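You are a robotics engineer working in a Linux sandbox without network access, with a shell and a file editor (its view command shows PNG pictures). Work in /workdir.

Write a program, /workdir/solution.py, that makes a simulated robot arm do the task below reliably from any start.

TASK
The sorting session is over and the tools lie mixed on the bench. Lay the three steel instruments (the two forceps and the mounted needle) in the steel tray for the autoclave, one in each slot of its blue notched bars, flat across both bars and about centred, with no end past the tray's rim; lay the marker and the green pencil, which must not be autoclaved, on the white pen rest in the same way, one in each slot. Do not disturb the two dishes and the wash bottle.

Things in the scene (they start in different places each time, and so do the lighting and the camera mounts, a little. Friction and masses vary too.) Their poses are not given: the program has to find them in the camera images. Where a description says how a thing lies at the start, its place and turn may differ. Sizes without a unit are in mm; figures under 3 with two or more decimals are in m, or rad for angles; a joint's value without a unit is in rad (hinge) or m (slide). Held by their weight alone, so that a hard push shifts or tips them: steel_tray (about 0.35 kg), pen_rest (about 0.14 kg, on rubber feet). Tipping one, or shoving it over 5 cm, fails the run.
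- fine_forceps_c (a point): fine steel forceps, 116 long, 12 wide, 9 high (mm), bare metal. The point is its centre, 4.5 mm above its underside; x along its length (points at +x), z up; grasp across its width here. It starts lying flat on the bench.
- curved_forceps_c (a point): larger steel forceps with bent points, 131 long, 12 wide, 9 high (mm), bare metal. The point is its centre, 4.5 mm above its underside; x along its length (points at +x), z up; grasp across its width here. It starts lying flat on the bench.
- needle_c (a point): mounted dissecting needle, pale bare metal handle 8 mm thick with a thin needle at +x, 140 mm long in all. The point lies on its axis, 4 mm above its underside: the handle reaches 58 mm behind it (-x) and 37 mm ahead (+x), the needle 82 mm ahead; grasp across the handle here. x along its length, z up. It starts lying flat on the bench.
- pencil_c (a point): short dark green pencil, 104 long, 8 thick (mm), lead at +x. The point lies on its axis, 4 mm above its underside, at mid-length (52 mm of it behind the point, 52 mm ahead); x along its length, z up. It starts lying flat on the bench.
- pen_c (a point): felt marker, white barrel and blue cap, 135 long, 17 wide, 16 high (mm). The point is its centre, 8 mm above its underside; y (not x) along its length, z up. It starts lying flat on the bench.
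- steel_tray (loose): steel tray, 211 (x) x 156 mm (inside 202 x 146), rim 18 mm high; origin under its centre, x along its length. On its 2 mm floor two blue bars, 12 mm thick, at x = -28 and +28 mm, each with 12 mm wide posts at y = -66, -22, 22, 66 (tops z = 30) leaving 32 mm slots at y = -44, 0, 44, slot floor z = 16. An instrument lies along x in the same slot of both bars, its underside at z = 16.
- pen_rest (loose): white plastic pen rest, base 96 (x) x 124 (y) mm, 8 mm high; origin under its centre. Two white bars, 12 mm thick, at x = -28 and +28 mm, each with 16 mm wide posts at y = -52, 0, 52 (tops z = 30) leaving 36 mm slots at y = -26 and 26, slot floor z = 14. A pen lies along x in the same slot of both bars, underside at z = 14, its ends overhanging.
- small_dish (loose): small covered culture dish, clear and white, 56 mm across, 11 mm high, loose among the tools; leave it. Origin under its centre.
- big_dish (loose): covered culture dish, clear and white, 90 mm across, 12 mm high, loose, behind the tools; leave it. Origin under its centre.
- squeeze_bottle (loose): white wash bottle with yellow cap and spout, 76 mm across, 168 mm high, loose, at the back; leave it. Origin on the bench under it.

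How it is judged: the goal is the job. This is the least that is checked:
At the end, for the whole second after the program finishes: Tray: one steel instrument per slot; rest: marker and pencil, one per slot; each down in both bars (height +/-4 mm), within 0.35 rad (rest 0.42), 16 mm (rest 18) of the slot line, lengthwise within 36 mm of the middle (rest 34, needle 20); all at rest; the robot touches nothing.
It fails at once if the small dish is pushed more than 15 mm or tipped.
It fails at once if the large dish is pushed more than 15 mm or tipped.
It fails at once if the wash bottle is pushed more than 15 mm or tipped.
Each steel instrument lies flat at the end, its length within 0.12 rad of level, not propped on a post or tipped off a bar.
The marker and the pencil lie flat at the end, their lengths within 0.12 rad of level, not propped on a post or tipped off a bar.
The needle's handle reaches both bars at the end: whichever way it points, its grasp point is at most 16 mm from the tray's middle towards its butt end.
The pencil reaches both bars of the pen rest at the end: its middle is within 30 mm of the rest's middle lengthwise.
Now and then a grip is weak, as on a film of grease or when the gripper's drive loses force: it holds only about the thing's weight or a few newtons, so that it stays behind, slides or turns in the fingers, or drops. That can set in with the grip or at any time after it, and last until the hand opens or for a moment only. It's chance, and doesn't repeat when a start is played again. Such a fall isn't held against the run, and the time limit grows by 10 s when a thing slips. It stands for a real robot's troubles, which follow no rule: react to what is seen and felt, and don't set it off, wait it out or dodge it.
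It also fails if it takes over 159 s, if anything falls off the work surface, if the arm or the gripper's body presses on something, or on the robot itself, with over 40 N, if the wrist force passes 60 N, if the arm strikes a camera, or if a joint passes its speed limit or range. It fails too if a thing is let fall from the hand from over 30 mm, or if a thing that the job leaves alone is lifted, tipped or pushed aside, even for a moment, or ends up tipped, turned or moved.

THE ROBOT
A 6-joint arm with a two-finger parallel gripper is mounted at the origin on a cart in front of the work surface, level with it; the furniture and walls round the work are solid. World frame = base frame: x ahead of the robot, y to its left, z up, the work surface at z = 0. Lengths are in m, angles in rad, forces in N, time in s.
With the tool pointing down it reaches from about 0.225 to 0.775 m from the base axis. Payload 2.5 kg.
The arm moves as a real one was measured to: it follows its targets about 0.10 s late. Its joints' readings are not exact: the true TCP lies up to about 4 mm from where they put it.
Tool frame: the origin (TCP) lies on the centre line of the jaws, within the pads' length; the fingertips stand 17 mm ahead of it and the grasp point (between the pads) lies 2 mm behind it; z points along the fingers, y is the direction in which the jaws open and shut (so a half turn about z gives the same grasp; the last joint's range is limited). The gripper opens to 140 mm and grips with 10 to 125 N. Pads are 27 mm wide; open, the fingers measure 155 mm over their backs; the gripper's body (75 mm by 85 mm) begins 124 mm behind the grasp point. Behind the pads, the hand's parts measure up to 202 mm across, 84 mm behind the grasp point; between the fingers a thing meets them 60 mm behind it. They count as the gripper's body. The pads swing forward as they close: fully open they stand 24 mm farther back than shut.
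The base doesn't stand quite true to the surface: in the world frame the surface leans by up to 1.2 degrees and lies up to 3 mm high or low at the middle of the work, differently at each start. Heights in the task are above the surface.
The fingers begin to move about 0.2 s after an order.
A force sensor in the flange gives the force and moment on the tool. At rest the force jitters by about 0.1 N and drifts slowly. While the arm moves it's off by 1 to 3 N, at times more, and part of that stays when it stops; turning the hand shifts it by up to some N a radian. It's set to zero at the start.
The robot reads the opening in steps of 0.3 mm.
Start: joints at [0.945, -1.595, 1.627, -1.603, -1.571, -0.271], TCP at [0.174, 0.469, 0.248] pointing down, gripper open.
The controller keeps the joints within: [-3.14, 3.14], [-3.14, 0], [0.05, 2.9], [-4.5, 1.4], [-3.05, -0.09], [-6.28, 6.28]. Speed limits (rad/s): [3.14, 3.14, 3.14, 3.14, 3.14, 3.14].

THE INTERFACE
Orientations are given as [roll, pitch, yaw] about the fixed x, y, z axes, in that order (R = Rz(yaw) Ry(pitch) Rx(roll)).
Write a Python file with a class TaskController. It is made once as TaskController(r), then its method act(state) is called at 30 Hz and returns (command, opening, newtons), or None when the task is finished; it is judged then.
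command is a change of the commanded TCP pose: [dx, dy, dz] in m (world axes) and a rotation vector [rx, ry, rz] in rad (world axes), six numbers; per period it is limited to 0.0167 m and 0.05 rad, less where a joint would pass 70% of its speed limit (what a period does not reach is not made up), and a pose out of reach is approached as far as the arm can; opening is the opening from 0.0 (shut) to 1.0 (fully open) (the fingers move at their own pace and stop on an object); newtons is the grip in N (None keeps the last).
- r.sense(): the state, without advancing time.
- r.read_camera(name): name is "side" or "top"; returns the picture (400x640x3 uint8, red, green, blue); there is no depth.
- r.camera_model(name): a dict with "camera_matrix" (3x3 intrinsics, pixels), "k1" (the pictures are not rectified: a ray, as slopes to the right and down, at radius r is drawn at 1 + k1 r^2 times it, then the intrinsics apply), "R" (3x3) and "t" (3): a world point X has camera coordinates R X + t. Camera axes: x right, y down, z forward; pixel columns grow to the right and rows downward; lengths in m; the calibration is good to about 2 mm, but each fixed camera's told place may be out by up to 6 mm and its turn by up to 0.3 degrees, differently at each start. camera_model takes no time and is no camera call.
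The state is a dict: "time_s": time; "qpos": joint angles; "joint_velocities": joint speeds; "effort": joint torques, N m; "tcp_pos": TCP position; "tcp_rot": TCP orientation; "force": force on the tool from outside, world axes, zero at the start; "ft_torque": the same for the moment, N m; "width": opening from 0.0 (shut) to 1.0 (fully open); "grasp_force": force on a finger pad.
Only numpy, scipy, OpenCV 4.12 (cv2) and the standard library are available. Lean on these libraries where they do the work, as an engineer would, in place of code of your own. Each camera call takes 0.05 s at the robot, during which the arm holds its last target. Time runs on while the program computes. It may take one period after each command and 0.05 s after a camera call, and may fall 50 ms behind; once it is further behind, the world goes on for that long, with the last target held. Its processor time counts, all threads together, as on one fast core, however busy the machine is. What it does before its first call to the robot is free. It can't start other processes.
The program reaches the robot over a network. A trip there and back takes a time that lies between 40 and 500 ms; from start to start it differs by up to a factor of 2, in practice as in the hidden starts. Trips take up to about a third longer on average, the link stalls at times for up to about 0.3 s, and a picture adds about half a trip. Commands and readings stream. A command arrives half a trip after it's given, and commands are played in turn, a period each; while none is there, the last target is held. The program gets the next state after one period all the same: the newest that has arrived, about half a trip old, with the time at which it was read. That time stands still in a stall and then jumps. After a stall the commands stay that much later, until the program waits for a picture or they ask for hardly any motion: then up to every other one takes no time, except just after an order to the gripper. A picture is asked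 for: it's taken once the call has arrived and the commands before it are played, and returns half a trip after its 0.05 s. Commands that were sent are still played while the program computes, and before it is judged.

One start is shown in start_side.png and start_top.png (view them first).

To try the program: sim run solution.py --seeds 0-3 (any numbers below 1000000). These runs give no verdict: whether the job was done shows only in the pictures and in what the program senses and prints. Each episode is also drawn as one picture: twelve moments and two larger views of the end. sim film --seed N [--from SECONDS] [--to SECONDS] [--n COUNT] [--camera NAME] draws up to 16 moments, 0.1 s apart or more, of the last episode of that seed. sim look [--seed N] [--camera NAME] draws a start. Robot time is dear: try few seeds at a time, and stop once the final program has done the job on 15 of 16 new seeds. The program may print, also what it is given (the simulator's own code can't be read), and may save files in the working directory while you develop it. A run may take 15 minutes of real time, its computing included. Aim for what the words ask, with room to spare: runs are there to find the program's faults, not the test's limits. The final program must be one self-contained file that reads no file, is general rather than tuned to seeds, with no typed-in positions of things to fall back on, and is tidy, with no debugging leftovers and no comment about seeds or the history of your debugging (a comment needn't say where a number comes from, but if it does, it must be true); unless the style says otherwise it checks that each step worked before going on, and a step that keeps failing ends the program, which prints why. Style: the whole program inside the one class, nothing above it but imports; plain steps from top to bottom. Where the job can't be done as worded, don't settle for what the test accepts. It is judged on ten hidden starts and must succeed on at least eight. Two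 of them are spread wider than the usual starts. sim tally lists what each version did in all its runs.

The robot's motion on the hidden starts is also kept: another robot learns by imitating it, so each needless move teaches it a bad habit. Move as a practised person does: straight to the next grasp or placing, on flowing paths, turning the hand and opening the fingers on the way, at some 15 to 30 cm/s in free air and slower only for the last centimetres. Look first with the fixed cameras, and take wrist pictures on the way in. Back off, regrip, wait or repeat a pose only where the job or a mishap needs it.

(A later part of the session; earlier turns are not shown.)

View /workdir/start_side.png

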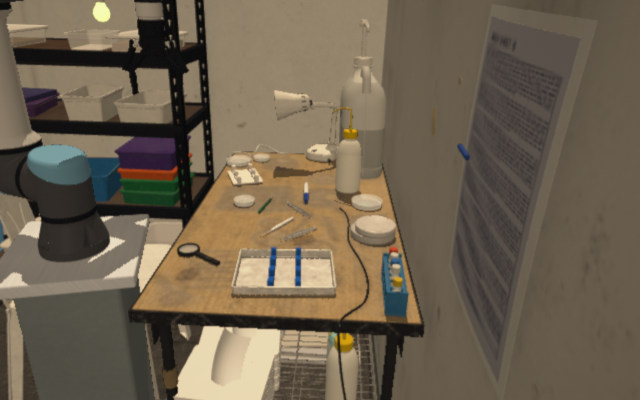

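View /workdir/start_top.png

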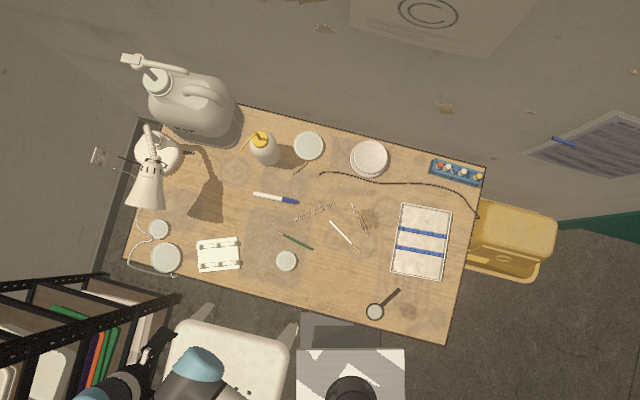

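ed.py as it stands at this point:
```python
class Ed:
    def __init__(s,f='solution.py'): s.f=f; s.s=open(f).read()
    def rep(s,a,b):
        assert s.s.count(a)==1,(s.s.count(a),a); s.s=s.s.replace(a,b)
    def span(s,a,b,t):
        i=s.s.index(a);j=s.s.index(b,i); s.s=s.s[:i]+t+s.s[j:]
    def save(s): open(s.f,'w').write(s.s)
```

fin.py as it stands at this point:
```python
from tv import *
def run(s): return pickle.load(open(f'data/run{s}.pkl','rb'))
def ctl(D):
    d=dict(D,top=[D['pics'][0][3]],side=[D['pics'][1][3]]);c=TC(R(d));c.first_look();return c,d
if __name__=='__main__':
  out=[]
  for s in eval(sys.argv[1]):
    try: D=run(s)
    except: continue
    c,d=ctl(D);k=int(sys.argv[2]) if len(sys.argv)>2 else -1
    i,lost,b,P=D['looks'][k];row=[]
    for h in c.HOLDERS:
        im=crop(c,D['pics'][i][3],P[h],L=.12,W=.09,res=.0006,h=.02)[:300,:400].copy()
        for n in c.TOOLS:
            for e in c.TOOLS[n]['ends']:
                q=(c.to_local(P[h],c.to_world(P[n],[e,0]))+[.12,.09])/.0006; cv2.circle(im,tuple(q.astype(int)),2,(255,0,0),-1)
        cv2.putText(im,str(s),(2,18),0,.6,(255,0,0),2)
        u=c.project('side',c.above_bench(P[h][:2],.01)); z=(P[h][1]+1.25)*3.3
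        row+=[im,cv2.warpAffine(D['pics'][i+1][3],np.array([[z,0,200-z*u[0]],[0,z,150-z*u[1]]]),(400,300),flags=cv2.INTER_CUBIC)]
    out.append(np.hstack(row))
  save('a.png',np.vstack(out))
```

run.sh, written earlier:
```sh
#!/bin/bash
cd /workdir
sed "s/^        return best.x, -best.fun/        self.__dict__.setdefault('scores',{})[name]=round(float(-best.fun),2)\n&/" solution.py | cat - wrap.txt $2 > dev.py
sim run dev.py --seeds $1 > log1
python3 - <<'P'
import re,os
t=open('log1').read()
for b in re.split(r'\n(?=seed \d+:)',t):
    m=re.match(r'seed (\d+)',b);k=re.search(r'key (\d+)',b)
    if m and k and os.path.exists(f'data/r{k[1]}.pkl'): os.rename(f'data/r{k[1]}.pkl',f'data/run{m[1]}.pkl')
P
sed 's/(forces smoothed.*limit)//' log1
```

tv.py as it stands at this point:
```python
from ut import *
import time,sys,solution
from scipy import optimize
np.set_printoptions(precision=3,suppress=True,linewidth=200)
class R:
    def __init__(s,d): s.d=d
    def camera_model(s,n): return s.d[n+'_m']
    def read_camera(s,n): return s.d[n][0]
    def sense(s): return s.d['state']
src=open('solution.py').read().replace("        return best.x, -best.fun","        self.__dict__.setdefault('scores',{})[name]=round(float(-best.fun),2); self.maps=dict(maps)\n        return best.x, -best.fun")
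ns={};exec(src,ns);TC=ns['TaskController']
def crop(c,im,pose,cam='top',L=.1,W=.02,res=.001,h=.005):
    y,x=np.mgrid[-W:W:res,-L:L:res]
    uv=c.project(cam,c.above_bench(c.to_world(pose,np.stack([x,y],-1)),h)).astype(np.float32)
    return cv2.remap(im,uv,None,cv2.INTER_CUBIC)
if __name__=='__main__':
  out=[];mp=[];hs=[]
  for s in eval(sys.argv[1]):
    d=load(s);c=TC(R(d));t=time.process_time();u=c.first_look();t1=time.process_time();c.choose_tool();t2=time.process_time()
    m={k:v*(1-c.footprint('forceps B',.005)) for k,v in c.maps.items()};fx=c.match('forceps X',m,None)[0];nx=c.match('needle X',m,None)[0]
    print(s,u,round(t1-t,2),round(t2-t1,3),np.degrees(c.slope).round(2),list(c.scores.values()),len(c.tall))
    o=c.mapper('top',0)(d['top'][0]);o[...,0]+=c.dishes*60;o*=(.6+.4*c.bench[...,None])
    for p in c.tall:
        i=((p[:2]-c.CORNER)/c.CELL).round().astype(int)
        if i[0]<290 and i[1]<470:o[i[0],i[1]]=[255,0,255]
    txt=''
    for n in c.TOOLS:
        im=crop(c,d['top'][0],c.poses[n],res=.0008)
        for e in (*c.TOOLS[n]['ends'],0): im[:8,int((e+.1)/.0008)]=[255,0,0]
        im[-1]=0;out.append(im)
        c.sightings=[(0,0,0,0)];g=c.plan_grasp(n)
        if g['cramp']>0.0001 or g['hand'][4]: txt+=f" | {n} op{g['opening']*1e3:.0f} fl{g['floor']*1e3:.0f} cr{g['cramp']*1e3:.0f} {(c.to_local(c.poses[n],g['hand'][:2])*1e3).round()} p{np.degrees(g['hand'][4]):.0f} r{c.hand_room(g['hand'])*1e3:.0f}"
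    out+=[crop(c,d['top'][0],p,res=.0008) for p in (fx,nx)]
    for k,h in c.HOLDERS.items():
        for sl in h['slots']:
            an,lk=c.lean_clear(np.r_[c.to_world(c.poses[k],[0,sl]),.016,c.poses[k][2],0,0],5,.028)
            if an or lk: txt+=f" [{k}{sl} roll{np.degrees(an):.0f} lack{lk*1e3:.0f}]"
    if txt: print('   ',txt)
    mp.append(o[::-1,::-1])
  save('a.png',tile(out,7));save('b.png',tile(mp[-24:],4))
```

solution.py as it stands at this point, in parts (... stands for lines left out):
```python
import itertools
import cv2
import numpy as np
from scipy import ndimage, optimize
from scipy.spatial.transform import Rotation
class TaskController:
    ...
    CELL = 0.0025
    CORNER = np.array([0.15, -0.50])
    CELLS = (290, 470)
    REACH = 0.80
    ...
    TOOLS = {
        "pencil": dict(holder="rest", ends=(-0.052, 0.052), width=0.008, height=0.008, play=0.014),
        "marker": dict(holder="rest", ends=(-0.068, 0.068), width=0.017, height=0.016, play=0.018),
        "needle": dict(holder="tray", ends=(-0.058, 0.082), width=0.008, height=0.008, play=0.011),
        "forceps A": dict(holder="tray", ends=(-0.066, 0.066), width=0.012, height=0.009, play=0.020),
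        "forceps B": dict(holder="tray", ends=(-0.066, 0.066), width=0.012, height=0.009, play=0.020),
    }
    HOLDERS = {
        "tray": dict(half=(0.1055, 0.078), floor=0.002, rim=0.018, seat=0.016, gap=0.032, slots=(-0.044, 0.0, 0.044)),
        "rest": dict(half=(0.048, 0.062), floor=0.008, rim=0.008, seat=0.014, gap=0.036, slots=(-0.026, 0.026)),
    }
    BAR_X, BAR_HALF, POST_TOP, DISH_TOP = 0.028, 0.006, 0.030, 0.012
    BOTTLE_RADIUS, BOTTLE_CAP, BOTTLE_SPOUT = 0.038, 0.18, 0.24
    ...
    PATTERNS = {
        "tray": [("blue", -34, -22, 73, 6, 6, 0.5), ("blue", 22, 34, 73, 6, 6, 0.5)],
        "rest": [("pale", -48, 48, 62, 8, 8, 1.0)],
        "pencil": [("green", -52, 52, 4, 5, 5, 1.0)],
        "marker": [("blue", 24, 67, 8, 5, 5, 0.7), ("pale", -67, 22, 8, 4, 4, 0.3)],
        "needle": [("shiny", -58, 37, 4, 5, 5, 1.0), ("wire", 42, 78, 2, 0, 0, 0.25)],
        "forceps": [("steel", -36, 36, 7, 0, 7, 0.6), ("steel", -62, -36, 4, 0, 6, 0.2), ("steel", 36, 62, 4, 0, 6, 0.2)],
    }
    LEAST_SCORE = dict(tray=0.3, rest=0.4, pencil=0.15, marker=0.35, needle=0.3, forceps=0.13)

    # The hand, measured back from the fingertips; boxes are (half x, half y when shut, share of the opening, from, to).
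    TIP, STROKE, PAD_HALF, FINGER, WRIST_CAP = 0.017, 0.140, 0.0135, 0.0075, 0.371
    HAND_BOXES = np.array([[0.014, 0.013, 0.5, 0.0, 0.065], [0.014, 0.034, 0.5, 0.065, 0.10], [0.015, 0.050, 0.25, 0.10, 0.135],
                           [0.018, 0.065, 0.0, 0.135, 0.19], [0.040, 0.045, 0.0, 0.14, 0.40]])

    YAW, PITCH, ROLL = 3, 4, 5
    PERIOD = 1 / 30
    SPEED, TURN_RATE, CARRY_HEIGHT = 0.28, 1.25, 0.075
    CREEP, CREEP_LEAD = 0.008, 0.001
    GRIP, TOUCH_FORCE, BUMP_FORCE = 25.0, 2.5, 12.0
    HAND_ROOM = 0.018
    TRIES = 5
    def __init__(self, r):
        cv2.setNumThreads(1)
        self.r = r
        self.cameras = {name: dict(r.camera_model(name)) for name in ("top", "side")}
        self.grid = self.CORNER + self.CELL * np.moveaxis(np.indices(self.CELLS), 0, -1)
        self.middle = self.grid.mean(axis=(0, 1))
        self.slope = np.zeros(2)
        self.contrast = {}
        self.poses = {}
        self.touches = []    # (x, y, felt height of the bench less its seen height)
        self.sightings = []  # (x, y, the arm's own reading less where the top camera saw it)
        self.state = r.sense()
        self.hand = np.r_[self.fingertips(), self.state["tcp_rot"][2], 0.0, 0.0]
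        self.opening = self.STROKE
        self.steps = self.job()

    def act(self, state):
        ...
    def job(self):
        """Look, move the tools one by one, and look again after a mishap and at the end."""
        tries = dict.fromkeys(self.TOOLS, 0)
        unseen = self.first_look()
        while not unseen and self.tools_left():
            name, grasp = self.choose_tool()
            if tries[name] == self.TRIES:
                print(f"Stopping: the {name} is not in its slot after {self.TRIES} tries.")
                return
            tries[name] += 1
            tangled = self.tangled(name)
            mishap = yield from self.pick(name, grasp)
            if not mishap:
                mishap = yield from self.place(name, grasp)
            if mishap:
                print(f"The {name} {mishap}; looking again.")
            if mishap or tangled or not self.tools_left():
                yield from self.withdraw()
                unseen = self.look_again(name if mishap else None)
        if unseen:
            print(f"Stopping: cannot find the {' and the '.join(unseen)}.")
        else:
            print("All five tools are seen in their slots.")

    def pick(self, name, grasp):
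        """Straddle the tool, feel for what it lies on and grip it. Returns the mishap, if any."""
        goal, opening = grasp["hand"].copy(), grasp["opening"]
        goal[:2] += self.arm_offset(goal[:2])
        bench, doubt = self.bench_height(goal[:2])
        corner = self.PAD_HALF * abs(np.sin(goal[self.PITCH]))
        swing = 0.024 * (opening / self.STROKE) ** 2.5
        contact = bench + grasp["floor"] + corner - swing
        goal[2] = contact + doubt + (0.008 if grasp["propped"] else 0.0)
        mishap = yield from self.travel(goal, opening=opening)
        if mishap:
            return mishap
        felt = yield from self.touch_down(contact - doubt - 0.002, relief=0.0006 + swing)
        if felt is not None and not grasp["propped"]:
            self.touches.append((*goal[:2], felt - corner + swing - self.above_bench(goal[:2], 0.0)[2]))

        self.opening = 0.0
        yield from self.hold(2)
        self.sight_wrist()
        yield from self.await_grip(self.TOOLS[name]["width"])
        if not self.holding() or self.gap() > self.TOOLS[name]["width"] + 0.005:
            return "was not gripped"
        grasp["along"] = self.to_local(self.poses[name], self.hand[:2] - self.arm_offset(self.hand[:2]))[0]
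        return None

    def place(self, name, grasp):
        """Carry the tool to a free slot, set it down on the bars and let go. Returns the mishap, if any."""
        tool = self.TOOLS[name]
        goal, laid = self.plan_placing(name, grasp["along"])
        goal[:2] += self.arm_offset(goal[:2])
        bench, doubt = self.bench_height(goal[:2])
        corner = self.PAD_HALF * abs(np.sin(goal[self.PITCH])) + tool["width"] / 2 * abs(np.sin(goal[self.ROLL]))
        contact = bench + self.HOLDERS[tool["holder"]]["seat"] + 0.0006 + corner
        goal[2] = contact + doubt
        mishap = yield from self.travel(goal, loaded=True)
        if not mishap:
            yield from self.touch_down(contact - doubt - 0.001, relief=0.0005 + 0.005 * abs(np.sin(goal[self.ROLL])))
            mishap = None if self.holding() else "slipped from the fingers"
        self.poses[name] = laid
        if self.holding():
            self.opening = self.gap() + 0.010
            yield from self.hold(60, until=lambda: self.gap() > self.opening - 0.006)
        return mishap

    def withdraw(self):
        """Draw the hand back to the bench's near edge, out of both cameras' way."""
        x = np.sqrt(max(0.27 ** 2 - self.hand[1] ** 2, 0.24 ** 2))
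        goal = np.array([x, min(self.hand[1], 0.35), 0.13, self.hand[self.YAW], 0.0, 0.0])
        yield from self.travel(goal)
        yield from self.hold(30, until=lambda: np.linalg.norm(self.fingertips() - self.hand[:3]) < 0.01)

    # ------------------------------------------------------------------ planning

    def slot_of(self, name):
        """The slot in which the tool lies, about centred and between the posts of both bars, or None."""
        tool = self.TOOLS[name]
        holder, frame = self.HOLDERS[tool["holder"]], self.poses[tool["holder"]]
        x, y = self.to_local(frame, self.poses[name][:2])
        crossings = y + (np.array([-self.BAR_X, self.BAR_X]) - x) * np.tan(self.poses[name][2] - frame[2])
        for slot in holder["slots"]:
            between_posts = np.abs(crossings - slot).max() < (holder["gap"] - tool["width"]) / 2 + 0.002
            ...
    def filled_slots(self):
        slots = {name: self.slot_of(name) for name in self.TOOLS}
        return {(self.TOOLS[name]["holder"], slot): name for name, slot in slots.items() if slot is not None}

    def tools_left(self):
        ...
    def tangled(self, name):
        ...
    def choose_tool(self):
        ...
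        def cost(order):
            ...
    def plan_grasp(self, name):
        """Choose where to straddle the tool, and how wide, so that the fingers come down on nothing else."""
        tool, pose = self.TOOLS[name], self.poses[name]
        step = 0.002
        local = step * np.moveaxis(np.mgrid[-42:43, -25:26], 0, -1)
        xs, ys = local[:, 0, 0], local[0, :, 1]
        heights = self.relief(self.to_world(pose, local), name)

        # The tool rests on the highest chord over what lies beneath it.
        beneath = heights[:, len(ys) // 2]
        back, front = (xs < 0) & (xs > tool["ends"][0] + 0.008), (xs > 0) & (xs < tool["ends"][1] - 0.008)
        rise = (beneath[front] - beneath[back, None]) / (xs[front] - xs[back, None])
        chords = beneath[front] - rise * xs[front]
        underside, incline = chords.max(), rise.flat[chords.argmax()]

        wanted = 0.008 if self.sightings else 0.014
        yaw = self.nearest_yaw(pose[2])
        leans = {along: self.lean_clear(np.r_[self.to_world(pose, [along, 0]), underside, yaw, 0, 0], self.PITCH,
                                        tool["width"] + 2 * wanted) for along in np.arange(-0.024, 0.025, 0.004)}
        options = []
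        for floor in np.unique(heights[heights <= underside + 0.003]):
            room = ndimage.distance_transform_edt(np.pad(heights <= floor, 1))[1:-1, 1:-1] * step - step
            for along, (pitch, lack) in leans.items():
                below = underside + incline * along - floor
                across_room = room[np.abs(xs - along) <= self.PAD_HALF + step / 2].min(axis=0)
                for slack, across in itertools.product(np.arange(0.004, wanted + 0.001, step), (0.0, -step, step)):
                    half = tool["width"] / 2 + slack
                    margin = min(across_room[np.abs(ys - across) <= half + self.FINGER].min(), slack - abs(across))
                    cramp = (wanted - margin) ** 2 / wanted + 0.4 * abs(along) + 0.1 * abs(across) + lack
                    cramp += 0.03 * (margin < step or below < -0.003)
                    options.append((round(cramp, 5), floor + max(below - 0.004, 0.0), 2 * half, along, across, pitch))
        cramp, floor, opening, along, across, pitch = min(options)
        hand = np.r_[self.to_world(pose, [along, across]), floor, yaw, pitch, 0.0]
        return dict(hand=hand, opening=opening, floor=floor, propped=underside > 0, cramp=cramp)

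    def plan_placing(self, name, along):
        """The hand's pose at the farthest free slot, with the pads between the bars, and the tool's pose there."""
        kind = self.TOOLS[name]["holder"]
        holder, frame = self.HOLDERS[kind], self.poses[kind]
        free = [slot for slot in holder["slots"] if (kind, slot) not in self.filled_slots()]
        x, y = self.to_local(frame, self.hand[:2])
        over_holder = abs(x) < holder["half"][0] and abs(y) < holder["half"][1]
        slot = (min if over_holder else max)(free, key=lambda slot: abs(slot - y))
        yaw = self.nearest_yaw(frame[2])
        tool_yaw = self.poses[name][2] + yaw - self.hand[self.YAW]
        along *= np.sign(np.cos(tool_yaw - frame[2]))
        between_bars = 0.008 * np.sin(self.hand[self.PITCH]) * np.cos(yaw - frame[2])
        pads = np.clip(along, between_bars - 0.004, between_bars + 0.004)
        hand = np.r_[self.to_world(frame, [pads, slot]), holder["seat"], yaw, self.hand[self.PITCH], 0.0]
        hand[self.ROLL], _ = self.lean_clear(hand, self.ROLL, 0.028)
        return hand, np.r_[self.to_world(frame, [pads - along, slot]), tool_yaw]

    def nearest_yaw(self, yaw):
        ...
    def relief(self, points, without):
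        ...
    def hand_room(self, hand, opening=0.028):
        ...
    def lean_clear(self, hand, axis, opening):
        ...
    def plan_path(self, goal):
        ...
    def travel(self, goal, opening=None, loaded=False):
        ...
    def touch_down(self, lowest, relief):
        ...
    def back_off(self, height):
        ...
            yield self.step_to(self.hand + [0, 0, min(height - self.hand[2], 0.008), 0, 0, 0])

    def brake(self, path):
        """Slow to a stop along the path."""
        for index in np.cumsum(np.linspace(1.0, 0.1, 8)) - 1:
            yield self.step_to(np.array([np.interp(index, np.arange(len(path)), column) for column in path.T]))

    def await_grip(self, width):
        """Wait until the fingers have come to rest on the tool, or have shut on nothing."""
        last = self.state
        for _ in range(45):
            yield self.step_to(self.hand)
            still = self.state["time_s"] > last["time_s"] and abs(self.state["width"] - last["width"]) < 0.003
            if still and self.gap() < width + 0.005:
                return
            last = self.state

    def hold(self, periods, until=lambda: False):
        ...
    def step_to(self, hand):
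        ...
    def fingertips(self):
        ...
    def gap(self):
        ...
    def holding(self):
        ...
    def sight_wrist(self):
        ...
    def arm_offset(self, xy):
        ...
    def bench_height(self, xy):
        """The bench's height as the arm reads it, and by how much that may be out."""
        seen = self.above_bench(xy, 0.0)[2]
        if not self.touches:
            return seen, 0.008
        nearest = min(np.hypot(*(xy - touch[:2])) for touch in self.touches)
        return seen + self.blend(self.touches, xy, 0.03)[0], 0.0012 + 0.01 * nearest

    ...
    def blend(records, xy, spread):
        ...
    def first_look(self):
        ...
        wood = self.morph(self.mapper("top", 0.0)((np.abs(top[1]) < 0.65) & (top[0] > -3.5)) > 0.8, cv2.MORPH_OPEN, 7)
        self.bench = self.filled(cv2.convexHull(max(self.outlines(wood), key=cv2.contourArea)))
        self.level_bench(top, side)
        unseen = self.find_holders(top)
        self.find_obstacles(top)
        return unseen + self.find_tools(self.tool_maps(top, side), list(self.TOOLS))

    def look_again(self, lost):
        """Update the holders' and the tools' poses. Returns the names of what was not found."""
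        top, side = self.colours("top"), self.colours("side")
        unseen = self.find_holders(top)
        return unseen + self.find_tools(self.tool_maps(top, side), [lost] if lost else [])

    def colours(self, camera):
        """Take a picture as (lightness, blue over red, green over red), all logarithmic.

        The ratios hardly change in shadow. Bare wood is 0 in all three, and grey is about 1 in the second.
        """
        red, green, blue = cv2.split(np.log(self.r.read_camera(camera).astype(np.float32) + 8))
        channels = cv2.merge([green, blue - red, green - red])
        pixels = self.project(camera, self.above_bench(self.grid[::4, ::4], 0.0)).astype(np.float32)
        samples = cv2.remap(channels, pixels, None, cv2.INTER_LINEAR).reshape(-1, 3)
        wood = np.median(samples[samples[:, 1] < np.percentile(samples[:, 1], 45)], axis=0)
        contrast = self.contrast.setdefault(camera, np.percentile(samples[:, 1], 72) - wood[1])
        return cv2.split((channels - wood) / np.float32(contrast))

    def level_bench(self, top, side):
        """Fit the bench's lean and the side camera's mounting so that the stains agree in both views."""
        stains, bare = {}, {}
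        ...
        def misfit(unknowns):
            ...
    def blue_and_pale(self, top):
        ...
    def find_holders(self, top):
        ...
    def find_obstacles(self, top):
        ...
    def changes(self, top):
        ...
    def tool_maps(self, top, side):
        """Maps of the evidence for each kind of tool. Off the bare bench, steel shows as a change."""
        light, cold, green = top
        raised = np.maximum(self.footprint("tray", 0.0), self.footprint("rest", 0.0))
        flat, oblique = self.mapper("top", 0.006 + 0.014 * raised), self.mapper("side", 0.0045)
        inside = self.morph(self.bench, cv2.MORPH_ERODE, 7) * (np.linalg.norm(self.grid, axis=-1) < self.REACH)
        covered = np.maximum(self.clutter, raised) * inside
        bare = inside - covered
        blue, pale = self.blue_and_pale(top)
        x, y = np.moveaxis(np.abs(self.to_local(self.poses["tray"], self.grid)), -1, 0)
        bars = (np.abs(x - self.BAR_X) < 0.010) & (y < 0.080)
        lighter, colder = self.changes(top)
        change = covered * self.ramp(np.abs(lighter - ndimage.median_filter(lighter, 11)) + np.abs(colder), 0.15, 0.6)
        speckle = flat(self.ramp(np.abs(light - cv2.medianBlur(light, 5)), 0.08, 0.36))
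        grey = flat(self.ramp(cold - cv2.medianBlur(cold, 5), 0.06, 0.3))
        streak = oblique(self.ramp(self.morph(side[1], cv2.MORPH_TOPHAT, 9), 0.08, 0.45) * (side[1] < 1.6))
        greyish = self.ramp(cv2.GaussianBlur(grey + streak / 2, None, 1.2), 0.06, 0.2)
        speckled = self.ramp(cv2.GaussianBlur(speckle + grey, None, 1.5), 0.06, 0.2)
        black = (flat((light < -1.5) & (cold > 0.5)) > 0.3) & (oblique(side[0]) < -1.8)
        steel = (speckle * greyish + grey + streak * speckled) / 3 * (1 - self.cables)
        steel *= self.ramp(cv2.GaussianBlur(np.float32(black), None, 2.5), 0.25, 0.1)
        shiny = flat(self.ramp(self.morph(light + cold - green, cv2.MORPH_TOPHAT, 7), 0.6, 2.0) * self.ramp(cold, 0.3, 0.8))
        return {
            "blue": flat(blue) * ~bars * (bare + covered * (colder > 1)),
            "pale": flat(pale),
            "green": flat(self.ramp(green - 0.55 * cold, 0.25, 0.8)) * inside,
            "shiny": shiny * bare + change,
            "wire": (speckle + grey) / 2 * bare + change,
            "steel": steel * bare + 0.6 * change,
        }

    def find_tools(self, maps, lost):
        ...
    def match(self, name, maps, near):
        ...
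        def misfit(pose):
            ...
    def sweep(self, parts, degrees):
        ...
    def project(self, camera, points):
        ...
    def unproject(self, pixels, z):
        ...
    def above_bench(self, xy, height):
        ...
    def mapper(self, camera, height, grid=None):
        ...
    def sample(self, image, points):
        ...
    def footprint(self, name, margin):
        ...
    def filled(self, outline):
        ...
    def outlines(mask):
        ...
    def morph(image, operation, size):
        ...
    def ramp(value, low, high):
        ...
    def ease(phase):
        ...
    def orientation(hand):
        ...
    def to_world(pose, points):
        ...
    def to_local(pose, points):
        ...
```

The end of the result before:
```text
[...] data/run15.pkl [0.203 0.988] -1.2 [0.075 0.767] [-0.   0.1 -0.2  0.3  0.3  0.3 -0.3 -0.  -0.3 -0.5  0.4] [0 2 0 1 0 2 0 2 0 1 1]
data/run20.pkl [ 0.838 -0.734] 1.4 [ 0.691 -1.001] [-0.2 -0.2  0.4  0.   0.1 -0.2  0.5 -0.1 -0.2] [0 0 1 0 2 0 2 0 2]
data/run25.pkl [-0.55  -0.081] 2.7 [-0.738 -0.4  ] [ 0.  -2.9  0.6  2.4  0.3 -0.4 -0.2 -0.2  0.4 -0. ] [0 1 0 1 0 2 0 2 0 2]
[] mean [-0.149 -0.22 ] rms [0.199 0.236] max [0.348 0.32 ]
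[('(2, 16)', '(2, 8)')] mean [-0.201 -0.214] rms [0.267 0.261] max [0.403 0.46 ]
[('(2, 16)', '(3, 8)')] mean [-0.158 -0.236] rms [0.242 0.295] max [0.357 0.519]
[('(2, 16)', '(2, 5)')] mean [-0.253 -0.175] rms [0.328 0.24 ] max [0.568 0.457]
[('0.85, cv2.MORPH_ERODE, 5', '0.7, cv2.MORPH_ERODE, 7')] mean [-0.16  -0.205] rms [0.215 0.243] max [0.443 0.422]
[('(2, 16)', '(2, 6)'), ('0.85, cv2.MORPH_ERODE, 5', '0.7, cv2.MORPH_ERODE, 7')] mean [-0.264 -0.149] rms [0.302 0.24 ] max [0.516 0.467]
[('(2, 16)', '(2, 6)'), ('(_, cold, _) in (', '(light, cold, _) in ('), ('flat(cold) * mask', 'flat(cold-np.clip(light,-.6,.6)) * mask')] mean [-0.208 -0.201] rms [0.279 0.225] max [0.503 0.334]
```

```bash
cd /workdir; python3 - <<'E'
from ed import *
e=Ed()
e.rep('''                unseen = self.look_again(name if mishap else None)
''','''                unseen = self.look_again([name] if mishap else [])
            if unseen:
                yield from self.withdraw(aside=-0.25 * np.sign(self.hand[1] - self.middle[1]))
                unseen = self.look_again([thing for thing in unseen if thing in self.TOOLS])
''')
e.span('    def pick(self','    # ------------------------------------------------------------------ planning','''    def pick(self, name, grasp):
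        """Straddle the tool, feel for what it lies on and grip it. Returns the mishap, if any."""
        width, goal, opening = self.TOOLS[name]["width"], grasp["hand"].copy(), grasp["opening"]
        goal[:2] += self.arm_offset(goal[:2])
        bench, doubt = self.bench_height(goal[:2])
        swing = self.PAD_SWING * (opening / self.STROKE) ** 2.5
        contact = bench + self.PAD_HALF * abs(np.sin(goal[self.PITCH])) - swing
        goal[2] = contact + grasp["creep_from"] + doubt
        mishap = yield from self.travel(goal, opening=opening)
        if mishap:
            return mishap
        felt = yield from self.touch_down(contact + grasp["creep_to"] - doubt - 0.003, relief=0.0006 + swing)
        if felt is not None and grasp["creep_to"] == 0 and felt < contact + doubt + 0.002:
            self.touches.append((*goal[:2], bench + felt - contact - self.above_bench(goal[:2], 0.0)[2]))

        self.opening = 0.0
        yield from self.hold(2)
        self.sight_wrist()
        yield from self.await_grip(width)
        if self.holding() and self.state["grasp_force"] < 0.6 * self.GRIP:
            print(f"The grip on the {name} is weak; gripping again.")
            yield from self.let_go()
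            self.opening = 0.0
            yield from self.await_grip(width)
        if not self.holding() or self.gap() > width + 0.004:
            yield from self.let_go()
            return "was not gripped"
        grasp["along"] = self.to_local(self.poses[name], self.hand[:2] - self.arm_offset(self.hand[:2]))[0]
        return None

    def place(self, name, grasp):
        """Carry the tool to a free slot, set it down on the bars and let go. Returns the mishap, if any."""
        tool = self.TOOLS[name]
        goal, laid = self.plan_placing(name, grasp["along"])
        goal[:2] += self.arm_offset(goal[:2])
        bench, doubt = self.bench_height(goal[:2])
        pitch, roll = np.abs(np.sin(goal[[self.PITCH, self.ROLL]]))
        contact = bench + self.HOLDERS[tool["holder"]]["seat"] + 0.001 + self.PAD_HALF * pitch + tool["width"] / 2 * roll
        goal[2] = contact + doubt
        mishap = yield from self.travel(goal, loaded=True)
        if not mishap:
            yield from self.touch_down(contact - doubt - 0.001 - grasp["creep_to"], relief=0.0005 + 0.005 * roll)
            mishap = None if self.holding() else "slipped from the fingers"
        yield from self.let_go()
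        self.poses[name] = laid
        self.off_bars.discard(name)
        return mishap

    def withdraw(self, aside=0.0):
        """Draw the hand back to the bench's near edge, out of both cameras' way."""
        y = min(self.hand[1] + aside, 0.35)
        x = np.sqrt(max(0.28 ** 2 - y ** 2, 0.25 ** 2))
        yield from self.travel(np.array([x, y, 0.13, self.hand[self.YAW], 0.0, 0.0]))
        yield from self.hold(30, until=lambda: np.linalg.norm(self.fingertips() - self.hand[:3]) < 0.01)

''')
e.rep('''    def await_grip(self''','''    def let_go(self):
        """Open just enough to free what is held."""
        if self.holding():
            self.opening = self.gap() + 0.010
            yield from self.hold(60, until=lambda: self.gap() > self.opening - 0.003)

    def await_grip(self''')
e.rep('self.gap() < width + 0.005','self.gap() < width + 0.004')
e.rep('TIP, STROKE, PAD_HALF, FINGER, WRIST_CAP = 0.017, 0.140, 0.0135, 0.0075','TIP, STROKE, PAD_HALF, PAD_SWING, FINGER, WRIST_CAP = 0.017, 0.140, 0.0135, 0.024, 0.0075')
e.rep('return seen, 0.008','return seen, 0.009')
e.rep('        self.touches = []','        self.off_bars = set()\n        self.touches = []')
e.rep('''        slots = {name: self.slot_of(name) for name in self.TOOLS}''','''        slots = {name: self.slot_of(name) for name in self.TOOLS if name not in self.off_bars}''')
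e.span('''                    cramp += 0.03''','    def plan_placing','''                    cramp += 0.2 * floor + 0.03 * (margin < step or below < -0.003)
                    options.append((round(cramp, 5), half, along, across, pitch))
        cramp, half, along, across, pitch = min(options)

        # The fingers creep past anything that they come close to, and past a tool whose height is unsure.
        close = np.ix_(np.abs(xs - along) <= self.PAD_HALF + 0.003, np.abs(ys - across) <= half + self.FINGER + 0.003)
        creep_from = max(heights[close].max(), underside + tool["height"] if underside > 0 else 0.0)
        return dict(hand=np.r_[self.to_world(pose, [along, across]), underside, yaw, pitch, 0.0], opening=2 * half,
                    creep_from=creep_from, creep_to=min(underside, 0.014), cramp=cramp)

''')
e.span('    def look_again','    def colours','''    def look_again(self, lost):
        """Update the holders' and the tools' poses. Returns the names of what was not found."""
        top, side = self.colours("top"), self.colours("side")
        unseen = self.find_holders(top)
        maps = self.tool_maps(top, side)
        unseen += self.find_tools(maps, lost)
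        self.off_bars = {name for name, tool in self.TOOLS.items()
                         if tool["holder"] == "tray" and not self.crosses_both_bars(name, maps["crossed"])}
        return unseen

    def crosses_both_bars(self, name, crossed):
        """Whether the instrument hides some blue of each of the tray's bars."""
        hidden = crossed * self.footprint(name, 0.004) * self.CELL ** 2
        ahead = self.to_local(self.poses["tray"], self.grid)[..., 0] > 0
        return min(hidden[ahead].sum(), hidden[~ahead].sum()) > 25e-6

''')
e.rep('''        change = covered * self.ramp(np.abs(lighter - ndimage.median_filter(lighter, 11)) + np.abs(colder), 0.15, 0.6)
''','''        crossed = bars * self.ramp(-cv2.GaussianBlur(colder, None, 0.8), 0.4, 1.2)
        lighter -= self.morph(self.morph(lighter, cv2.MORPH_OPEN, 9), cv2.MORPH_CLOSE, 9)
        changed = covered * ~bars * self.ramp(np.abs(lighter), 0.15, 0.6)
        whiter = covered * np.where(bars, crossed * self.ramp(lighter, 0.4, 1.0), self.ramp(lighter + colder, 0.15, 0.45))
''')
e.rep('shiny * bare + change','shiny * bare + whiter');e.rep('/ 2 * bare + change','/ 2 * bare + changed');e.rep('steel * bare + 0.6 * change,','steel * bare + 0.45 * changed + 0.9 * crossed,\n            "crossed": crossed,')
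e.save()
e=Ed('wrap.txt');e.rep("g['floor']","g['creep_from']");e.rep("print('     holders moved'","print('    ',s.off_bars,'holders moved'");e.save()
e=Ed('tv.py');e.rep("g['floor']","g['creep_from']");e.save()
E
cat > rl.py <<'E'
from fin import *
out=[]
for s in eval(sys.argv[1]):
  D=run(s);c,d=ctl(D)
  for i,lost,b,P in D['looks']:
    d['top'][0]=D['pics'][i][3];d['side'][0]=D['pics'][i+1][3];c.poses=dict(b)
    lost=[lost] if isinstance(lost,str) else lost or []
    u=c.look_again(lost);f=c.poses['tray'];M=c.tool_maps(c.colours('top'),c.colours('side'));ah=c.to_local(f,c.grid)[...,0]>0
    print(s,lost,u,c.off_bars,*[(n[-1],c.scores[n],(c.to_local(f,c.poses[n][:2])*1e3).round(),[int((M['crossed']*c.footprint(n,.004)*a).sum()*6.25) for a in(ah,~ah)]) for n in list(c.TOOLS)[2:]])
    if lost: f=np.r_[c.poses[lost[0]][:2],f[2]]
    im=crop(c,d['top'][0],f,L=.12,W=.09,res=.0008,h=.02)[:225,:300].copy()
    for n in c.TOOLS:
        for e in c.TOOLS[n]['ends']:
            q=(c.to_local(f,c.to_world(c.poses[n],[e,0]))+[.12,.09])/.0008; cv2.circle(im,tuple(q.astype(int)),2,(255,0,255*(n in lost)),-1)
    cv2.putText(im,f'{s} {lost}',(2,18),0,.5,(255,0,0),1)
    y,x=np.mgrid[-.09:.09:.0008,-.12:.12:.0008];w=c.to_world(f,np.stack([x,y],-1))
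    out+=[im,np.stack([c.sample(M[k],w)[:225,:300]*255 for k in('shiny','steel','steel')],-1)]
save('b.png',tile(out,6))
E
OMP_NUM_THREADS=1 python3 rl.py '[0,1,20,25,15]'
cat > inj.txt <<'E'

_B2=TaskController
class TaskController(_B2):
    """test only: drops two tools near or over their holder"""
    done=()
    def travel(s,goal,opening=None,loaded=False):
        g=super().travel(goal,opening,loaded); rng=np.random.default_rng(s.key+len(s.D['log'])); d=rng.uniform(.03,.13)
        arm=loaded and s.cur not in s.done and rng.random()<.65
        if loaded: s.done+=(s.cur,)
        while True:
            try: c=next(g)
            except StopIteration as e: return e.value
            if arm and np.hypot(*(goal-s.hand)[:2])<d and s.hand[2]>.05: s.drop=4; arm=False
            yield c
    drop=0
    def pick(s,n,g):
        s.cur=n; return (yield from super().pick(n,g))
    def act(s,st):
        c=super().act(st)
        if c and s.drop: s.drop-=1; return c[0],.15,c[2]
        if c and len(s.D['log'])==4000: s.dump()
        return c
E
./run.sh 2-3 inj.txt
```

View /workdir/pics/b.png

```text
0 [] [] set() ('e', 0.54, array([-0., 41.]), [138, 177]) ('A', 0.13, array([4., 2.]), [115, 109]) ('B', 0.16, array([ -3., -45.]), [164, 153])
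1 ['marker'] [] {'forceps A', 'needle', 'forceps B'} ('e', 0.85, array([267., 465.]), [0, 0]) ('A', 0.4, array([103., 319.]), [0, 0]) ('B', 0.36, array([  7., 322.]), [0, 0])
1 [] [] set() ('e', 0.59, array([-4., 43.]), [154, 139]) ('A', 0.13, array([-2.,  6.]), [125, 77]) ('B', 0.15, array([ -1., -42.]), [92, 131])
20 [] [] {'forceps B'} ('e', 0.44, array([5., 8.]), [75, 51]) ('A', 0.19, array([ 5., 45.]), [134, 111]) ('B', 0.19, array([189., 550.]), [0, 0])
25 [] [] set() ('e', 0.67, array([  3., -45.]), [172, 148]) ('A', 0.16, array([ 3., -2.]), [144, 160]) ('B', 0.2, array([ 1., 42.]), [152, 146])
15 [] ['needle'] {'forceps A'} ('e', 0.28, array([-0.,  0.]), [148, 127]) ('A', 0.15, array([-3., 43.]), [47, 23]) ('B', 0.16, array([ -3., -44.]), [29, 67])
seed 2: ran (71.13 s, 3.43 s of it while the program computed)
  peaks : {'wrist_N': 48.35, 'joint_speed': 0.47}
  printed:
    key 751442
    7.1 pick pencil [527.9 105.5] p0 op32 fl0 creep 8.5/21.0 2.2s gap 6.0 F26 al-2 sight [array([-3.9, -0.1])]
    7.8   place  roll0 err [ 8.8 14.  -1.1]
    The pencil slipped from the fingers; looking again.
         pencil 0.67 at [ -62.7 -191.6] meant [ 0. 26.] -40.8 None
         marker 0.77 at [ -26.  -109.7] meant [ -25.9 -109.7] -1.7 None
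         needle 0.87 at [-51.9 142.6] meant [-52.2 142.9] -47.3 None
         forceps A 0.44 at [-124.3  344.3] meant [-124.7  343.8] 42.5 None
         forceps B 0.28 at [-142.2  127.2] meant [-142.2  127.4] -87.3 None
         {'forceps A', 'needle', 'forceps B'} holders moved [array([ 0., -0.,  0.]), array([0., 0., 0.])]
    12.5 pick pencil [532.4 107. ] p0 op24 fl0 creep 1.2/5.4 0.5s gap 6.0 F26 al-0 sight [array([-3.8,  0. ])]
    15.6   place creep 3.0/7.9 0.9s roll0 err [ 0. -0.  0.]
    18.4 pick marker [475.2  37.7] p0 op33 fl0 creep 2.1/7.2 0.8s gap 13.6 F25 al0 sight [array([-2.9, -0.2])]
    21.0   place creep 1.9/5.2 0.8s roll0 err [ 0. -0.  0.]
    23.8 pick forceps A [563.2 -26.8] p0 op28 fl0 creep 2.2/7.6 0.7s gap 10.1 F27 al0 sight [array([-4.1,  0.5])]
    26.1   place  roll0 err [ 0.  -0.6 15.6]
    The forceps A slipped from the fingers; looking again.
         pencil 0.64 at [ 1.1 26.5] meant [ 0.4 26. ] -0.6 0.026
         marker 0.73 at [  1.2 -25.6] meant [  0.4 -26. ] 0.4 -0.026
         needle 0.88 at [-51.7 142.7] meant [-51.8 142.8] -47.4 None
         forceps A 0.13 at [ -0.1 -43.9] meant [ -0.1 -43.9] -0.1 -0.044
         forceps B 0.27 at [-142.1  126.9] meant [-142.2  127.5] -87.4 None
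         {'forceps A', 'needle', 'forceps B'} holders moved [array([-0. ,  0.1,  0.1]), array([ 0.4, -0.1, -0. ])]
         pencil 0.64 at [ 0.9 26.5] meant [ 1.1 26.5] -0.7 0.026
         marker 0.73 at [  1.2 -25.6] meant [  1.2 -25.6] 0.5 -0.026
         needle 0.88 at [-51.9 142.9] meant [-51.7 142.7] -47.4 None
         forceps A 0.13 at [143.  421.2] meant [ -0.1 -43.9] -61.3 None
         forceps B 0.27 at [-142.2  127.7] meant [-142.1  126.9] -87.3 None
         {'forceps A', 'needle', 'forceps B'} holders moved [array([-0. ,  0.1,  0.1]), array([ 0.4, -0.1, -0.1])]
    33.6 pick needle [525.1 183.9] p0 op24 fl0 creep 2.0/6.9 0.9s gap 5.7 F26 al-0 sight [array([-4.4, -0.3])]
    36.6   place creep 2.9/7.3 0.9s roll0 err [-0. -0. -0.]
    40.2 pick forceps B [616.6 184.1] p0 op28 fl0 creep 2.2/7.2 0.9s gap 10.1 F27 al0 sight [array([-5.7, -0.1])]
    42.8   place creep -4.2/6.4 0.1s roll0 err [0.3 0.  0.3]
    47.5 pick forceps A [287.3 -58.7] p0 op20 fl12 creep 6.5/21.6 1.7s gap 0.0 F0 al0 sight [array([-3.3, -1. ])]
    The forceps A was not gripped; looking again.
         pencil 0.64 at [ 1.1 26.4] meant [ 0.9 26.5] -0.7 0.026
         marker 0.73 at [  1.  -25.6] meant [  1.1 -25.6] 0.4 -0.026
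         needle 0.62 at [ -2.6 -47. ] meant [  0.1 -43.9] 1.0 -0.044
         forceps A 0.19 at [-45.3 -11.2] meant [143.3 421.2] -7.3 None
         forceps B 0.19 at [171.6 512.2] meant [0.2 0.1] 57.4 None
         {'forceps A', 'forceps B'} holders moved [array([0.1, 0.2, 0.1]), array([ 0.4, -0.1, -0.1])]
    52.5 pick forceps B [ 244.5 -143.9] p0 op28 fl0 creep 3.9/11.3 1.0s gap 0.0 F0 al0 sight [array([-2.3,  0.8])]
    The forceps B was not gripped; looking again.
         pencil 0.64 at [ 1.1 26.4] meant [ 1.1 26.4] -0.7 0.026
         marker 0.73 at [  1.  -25.6] meant [  1.  -25.6] 0.4 -0.026
         needle 0.61 at [ -2.6 -47.2] meant [ -2.6 -47.1] 1.0 -0.044
         forceps A 0.19 at [-45.4 -11.4] meant [-45.3 -11.4] -7.4 None
         forceps B 0.16 at [177.8 558.1] meant [171.5 512.1] -25.3 None
         {'forceps A', 'forceps B'} holders moved [array([0.1, 0. , 0.1]), array([ 0.4, -0.1, -0.1])]
    57.1 pick forceps B [ 230.8 -188.3] p0 op28 fl0 creep 1.3/6.3 0.6s gap 0.0 F0 al0 sight [array([-1.9,  1.2])]
    The forceps B was not gripped; looking again.
         pencil 0.64 at [ 1.1 26.4] meant [ 1.1 26.4] -0.7 0.026
         marker 0.73 at [  1.1 -25.5] meant [  1.  -25.6] 0.4 -0.026
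         needle 0.63 at [ -2.6 -47.3] meant [ -2.6 -47.2] 0.9 -0.044
         forceps A 0.19 at [-45.3 -11.3] meant [-45.4 -11.4] -7.5 None
         forceps B 0.19 at [162.  595.6] meant [177.8 558.1] 68.4 None
         {'forceps A', 'forceps B'} holders moved [array([0.1, 0. , 0.1]), array([ 0.4, -0.1, -0.1])]
    61.8 pick forceps B [ 240.3 -227.9] p0 op28 fl0 creep 1.5/6.2 0.5s gap 0.0 F0 al0 sight [array([-1.9,  1.8])]
    The forceps B was not gripped; looking again.
         pencil 0.64 at [ 1.1 26.5] meant [ 1.1 26.4] -0.7 0.026
         marker 0.73 at [  1.1 -25.6] meant [  1.1 -25.5] 0.5 -0.026
         needle 0.62 at [ -2.6 -47.2] meant [ -2.6 -47.3] 1.2 -0.044
         forceps A 0.19 at [-45.2 -11.4] meant [-45.3 -11.3] -7.6 None
         forceps B 0.21 at [184.8 643.1] meant [162.  595.6] -14.4 None
         {'forceps A', 'forceps B'} holders moved [array([0.1, 0. , 0.1]), array([ 0.4, -0.1, -0.1])]
    66.3 pick forceps B [ 209.9 -270.9] p0 op28 fl0 creep 1.3/6.4 0.5s gap 0.0 F0 al0 sight [array([-1.3,  2.6])]
    The forceps B was not gripped; looking again.
         pencil 0.64 at [ 1.1 26.5] meant [ 1.1 26.5] -0.7 0.026
         marker 0.73 at [  0.9 -25.6] meant [  1.1 -25.6] 0.4 -0.026
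         needle 0.62 at [ -2.5 -47.1] meant [ -2.6 -47.1] 1.1 -0.044
         forceps A 0.19 at [-45.3 -11.3] meant [-45.2 -11.3] -7.5 None
         forceps B 0.13 at [185.1 643.1] meant [185.1 643.1] -14.4 None
         {'forceps A', 'forceps B'} holders moved [array([0.1, 0.1, 0.1]), array([ 0.4, -0.1, -0.1])]
         pencil 0.64 at [ 1.1 26.5] meant [ 1.1 26.5] -0.7 0.026
         marker 0.74 at [  1.1 -25.5] meant [  0.9 -25.6] 0.4 -0.026
         needle 0.62 at [ -2.7 -47.1] meant [ -2.5 -47. ] 1.0 -0.044
         forceps A 0.19 at [-45.3 -11.3] meant [-45.3 -11.3] -7.5 None
         forceps B 0.24 at [157.1 404.6] meant [184.8 643.2] -83.4 None
         {'forceps A', 'forceps B'} holders moved [array([0.1, 0.1, 0.1]), array([ 0.4, -0.1, -0.1])]
    Stopping: the forceps B is not in its slot after 5 tries.
seed 3: ran (52.75 s, 1.57 s of it while the program computed)
  peaks : {'wrist_N': 15.82, 'joint_speed': 0.52}
  printed:
    key 18400
    6.5 pick needle [402.3 299.7] p0 op36 fl0 creep 10.0/21.0 2.4s gap 5.7 F26 al-3 sight [array([-0.7,  4.2])]
    12.1   place creep 9.5/13.7 2.4s roll0 err [ 0. -0.  0.]
    16.5 pick forceps B [517.8  -6. ] p0 op28 fl0 creep 6.5/11.9 1.9s gap 10.1 F27 al-0 sight [array([-0.3,  4.7])]
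    20.1   place creep 4.6/6.6 1.2s roll0 err [ 0.  0. -0.]
    23.9 pick marker [427.7  96.6] p0 op33 fl0 creep 2.8/8.1 0.9s gap 13.6 F25 al-0 sight [array([0. , 4.7])]
    27.0   place creep 0.6/6.8 0.4s roll-6 err [0. 0. 0.]
    31.0 pick pencil [688.  181.7] p18 op24 fl0 creep 2.1/10.5 0.7s gap 5.7 F25 al-3 sight [array([-8.1,  5.6])]
    35.7   place creep none/5.9 1.5s roll0 err [ 0. -0.  0.]
    39.2 pick forceps A [585.4 129.5] p0 op28 fl0 creep 2.4/7.7 0.9s gap 10.1 F27 al0 sight [array([-0.8,  4.5])]
    41.4   place  roll0 err [ 0.1 -0.  13. ]
    The forceps A slipped from the fingers; looking again.
         pencil 0.56 at [-0.5 28.9] meant [ 1.7 26.1] -0.5 0.026
         marker 0.69 at [  1.5 -26.2] meant [  0.3 -25.9] 1.2 -0.026
         needle 0.66 at [  2.9 -46.4] meant [ -0.  -43.3] -3.1 -0.044
         forceps A 0.32 at [ -2.8 153.7] meant [-0.  44.7] -1.3 None
         forceps B 0.17 at [ 2.  -1.2] meant [-0.   0.7] -1.9 0.0
         {'forceps A'} holders moved [array([ 0. , -0.7, -0. ]), array([ 0.2,  0. , -0.2])]
    46.5 pick forceps A [481.9 -13.3] p0 op28 fl0 creep 2.1/6.1 0.7s gap 10.1 F27 al-0 sight [array([-0. ,  4.5])]
    49.4   place creep 3.7/5.6 1.0s roll0 err [-0.  0.  0.]
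         pencil 0.56 at [-0.5 29. ] meant [-0.5 29. ] -0.4 0.026
         marker 0.69 at [  1.5 -26. ] meant [  1.5 -26.1] 1.1 -0.026
         needle 0.66 at [  1.9 -46.6] meant [  2.8 -46.7] -3.3 -0.044
         forceps A 0.17 at [ 1.7 41.3] meant [ 0.1 43.7] 1.3 0.044
         forceps B 0.17 at [ 2.  -1.5] meant [ 2.  -1.5] -2.0 0.0
         set() holders moved [array([ 0. , -0.4,  0.1]), array([ 0.2,  0. , -0.2])]
    All five tools are seen in their slots.
seed 2 drawn, picture: /workdir/pics/film_48_2.png
seed 3 drawn, picture: /workdir/pics/film_48_3.png
2 run
```

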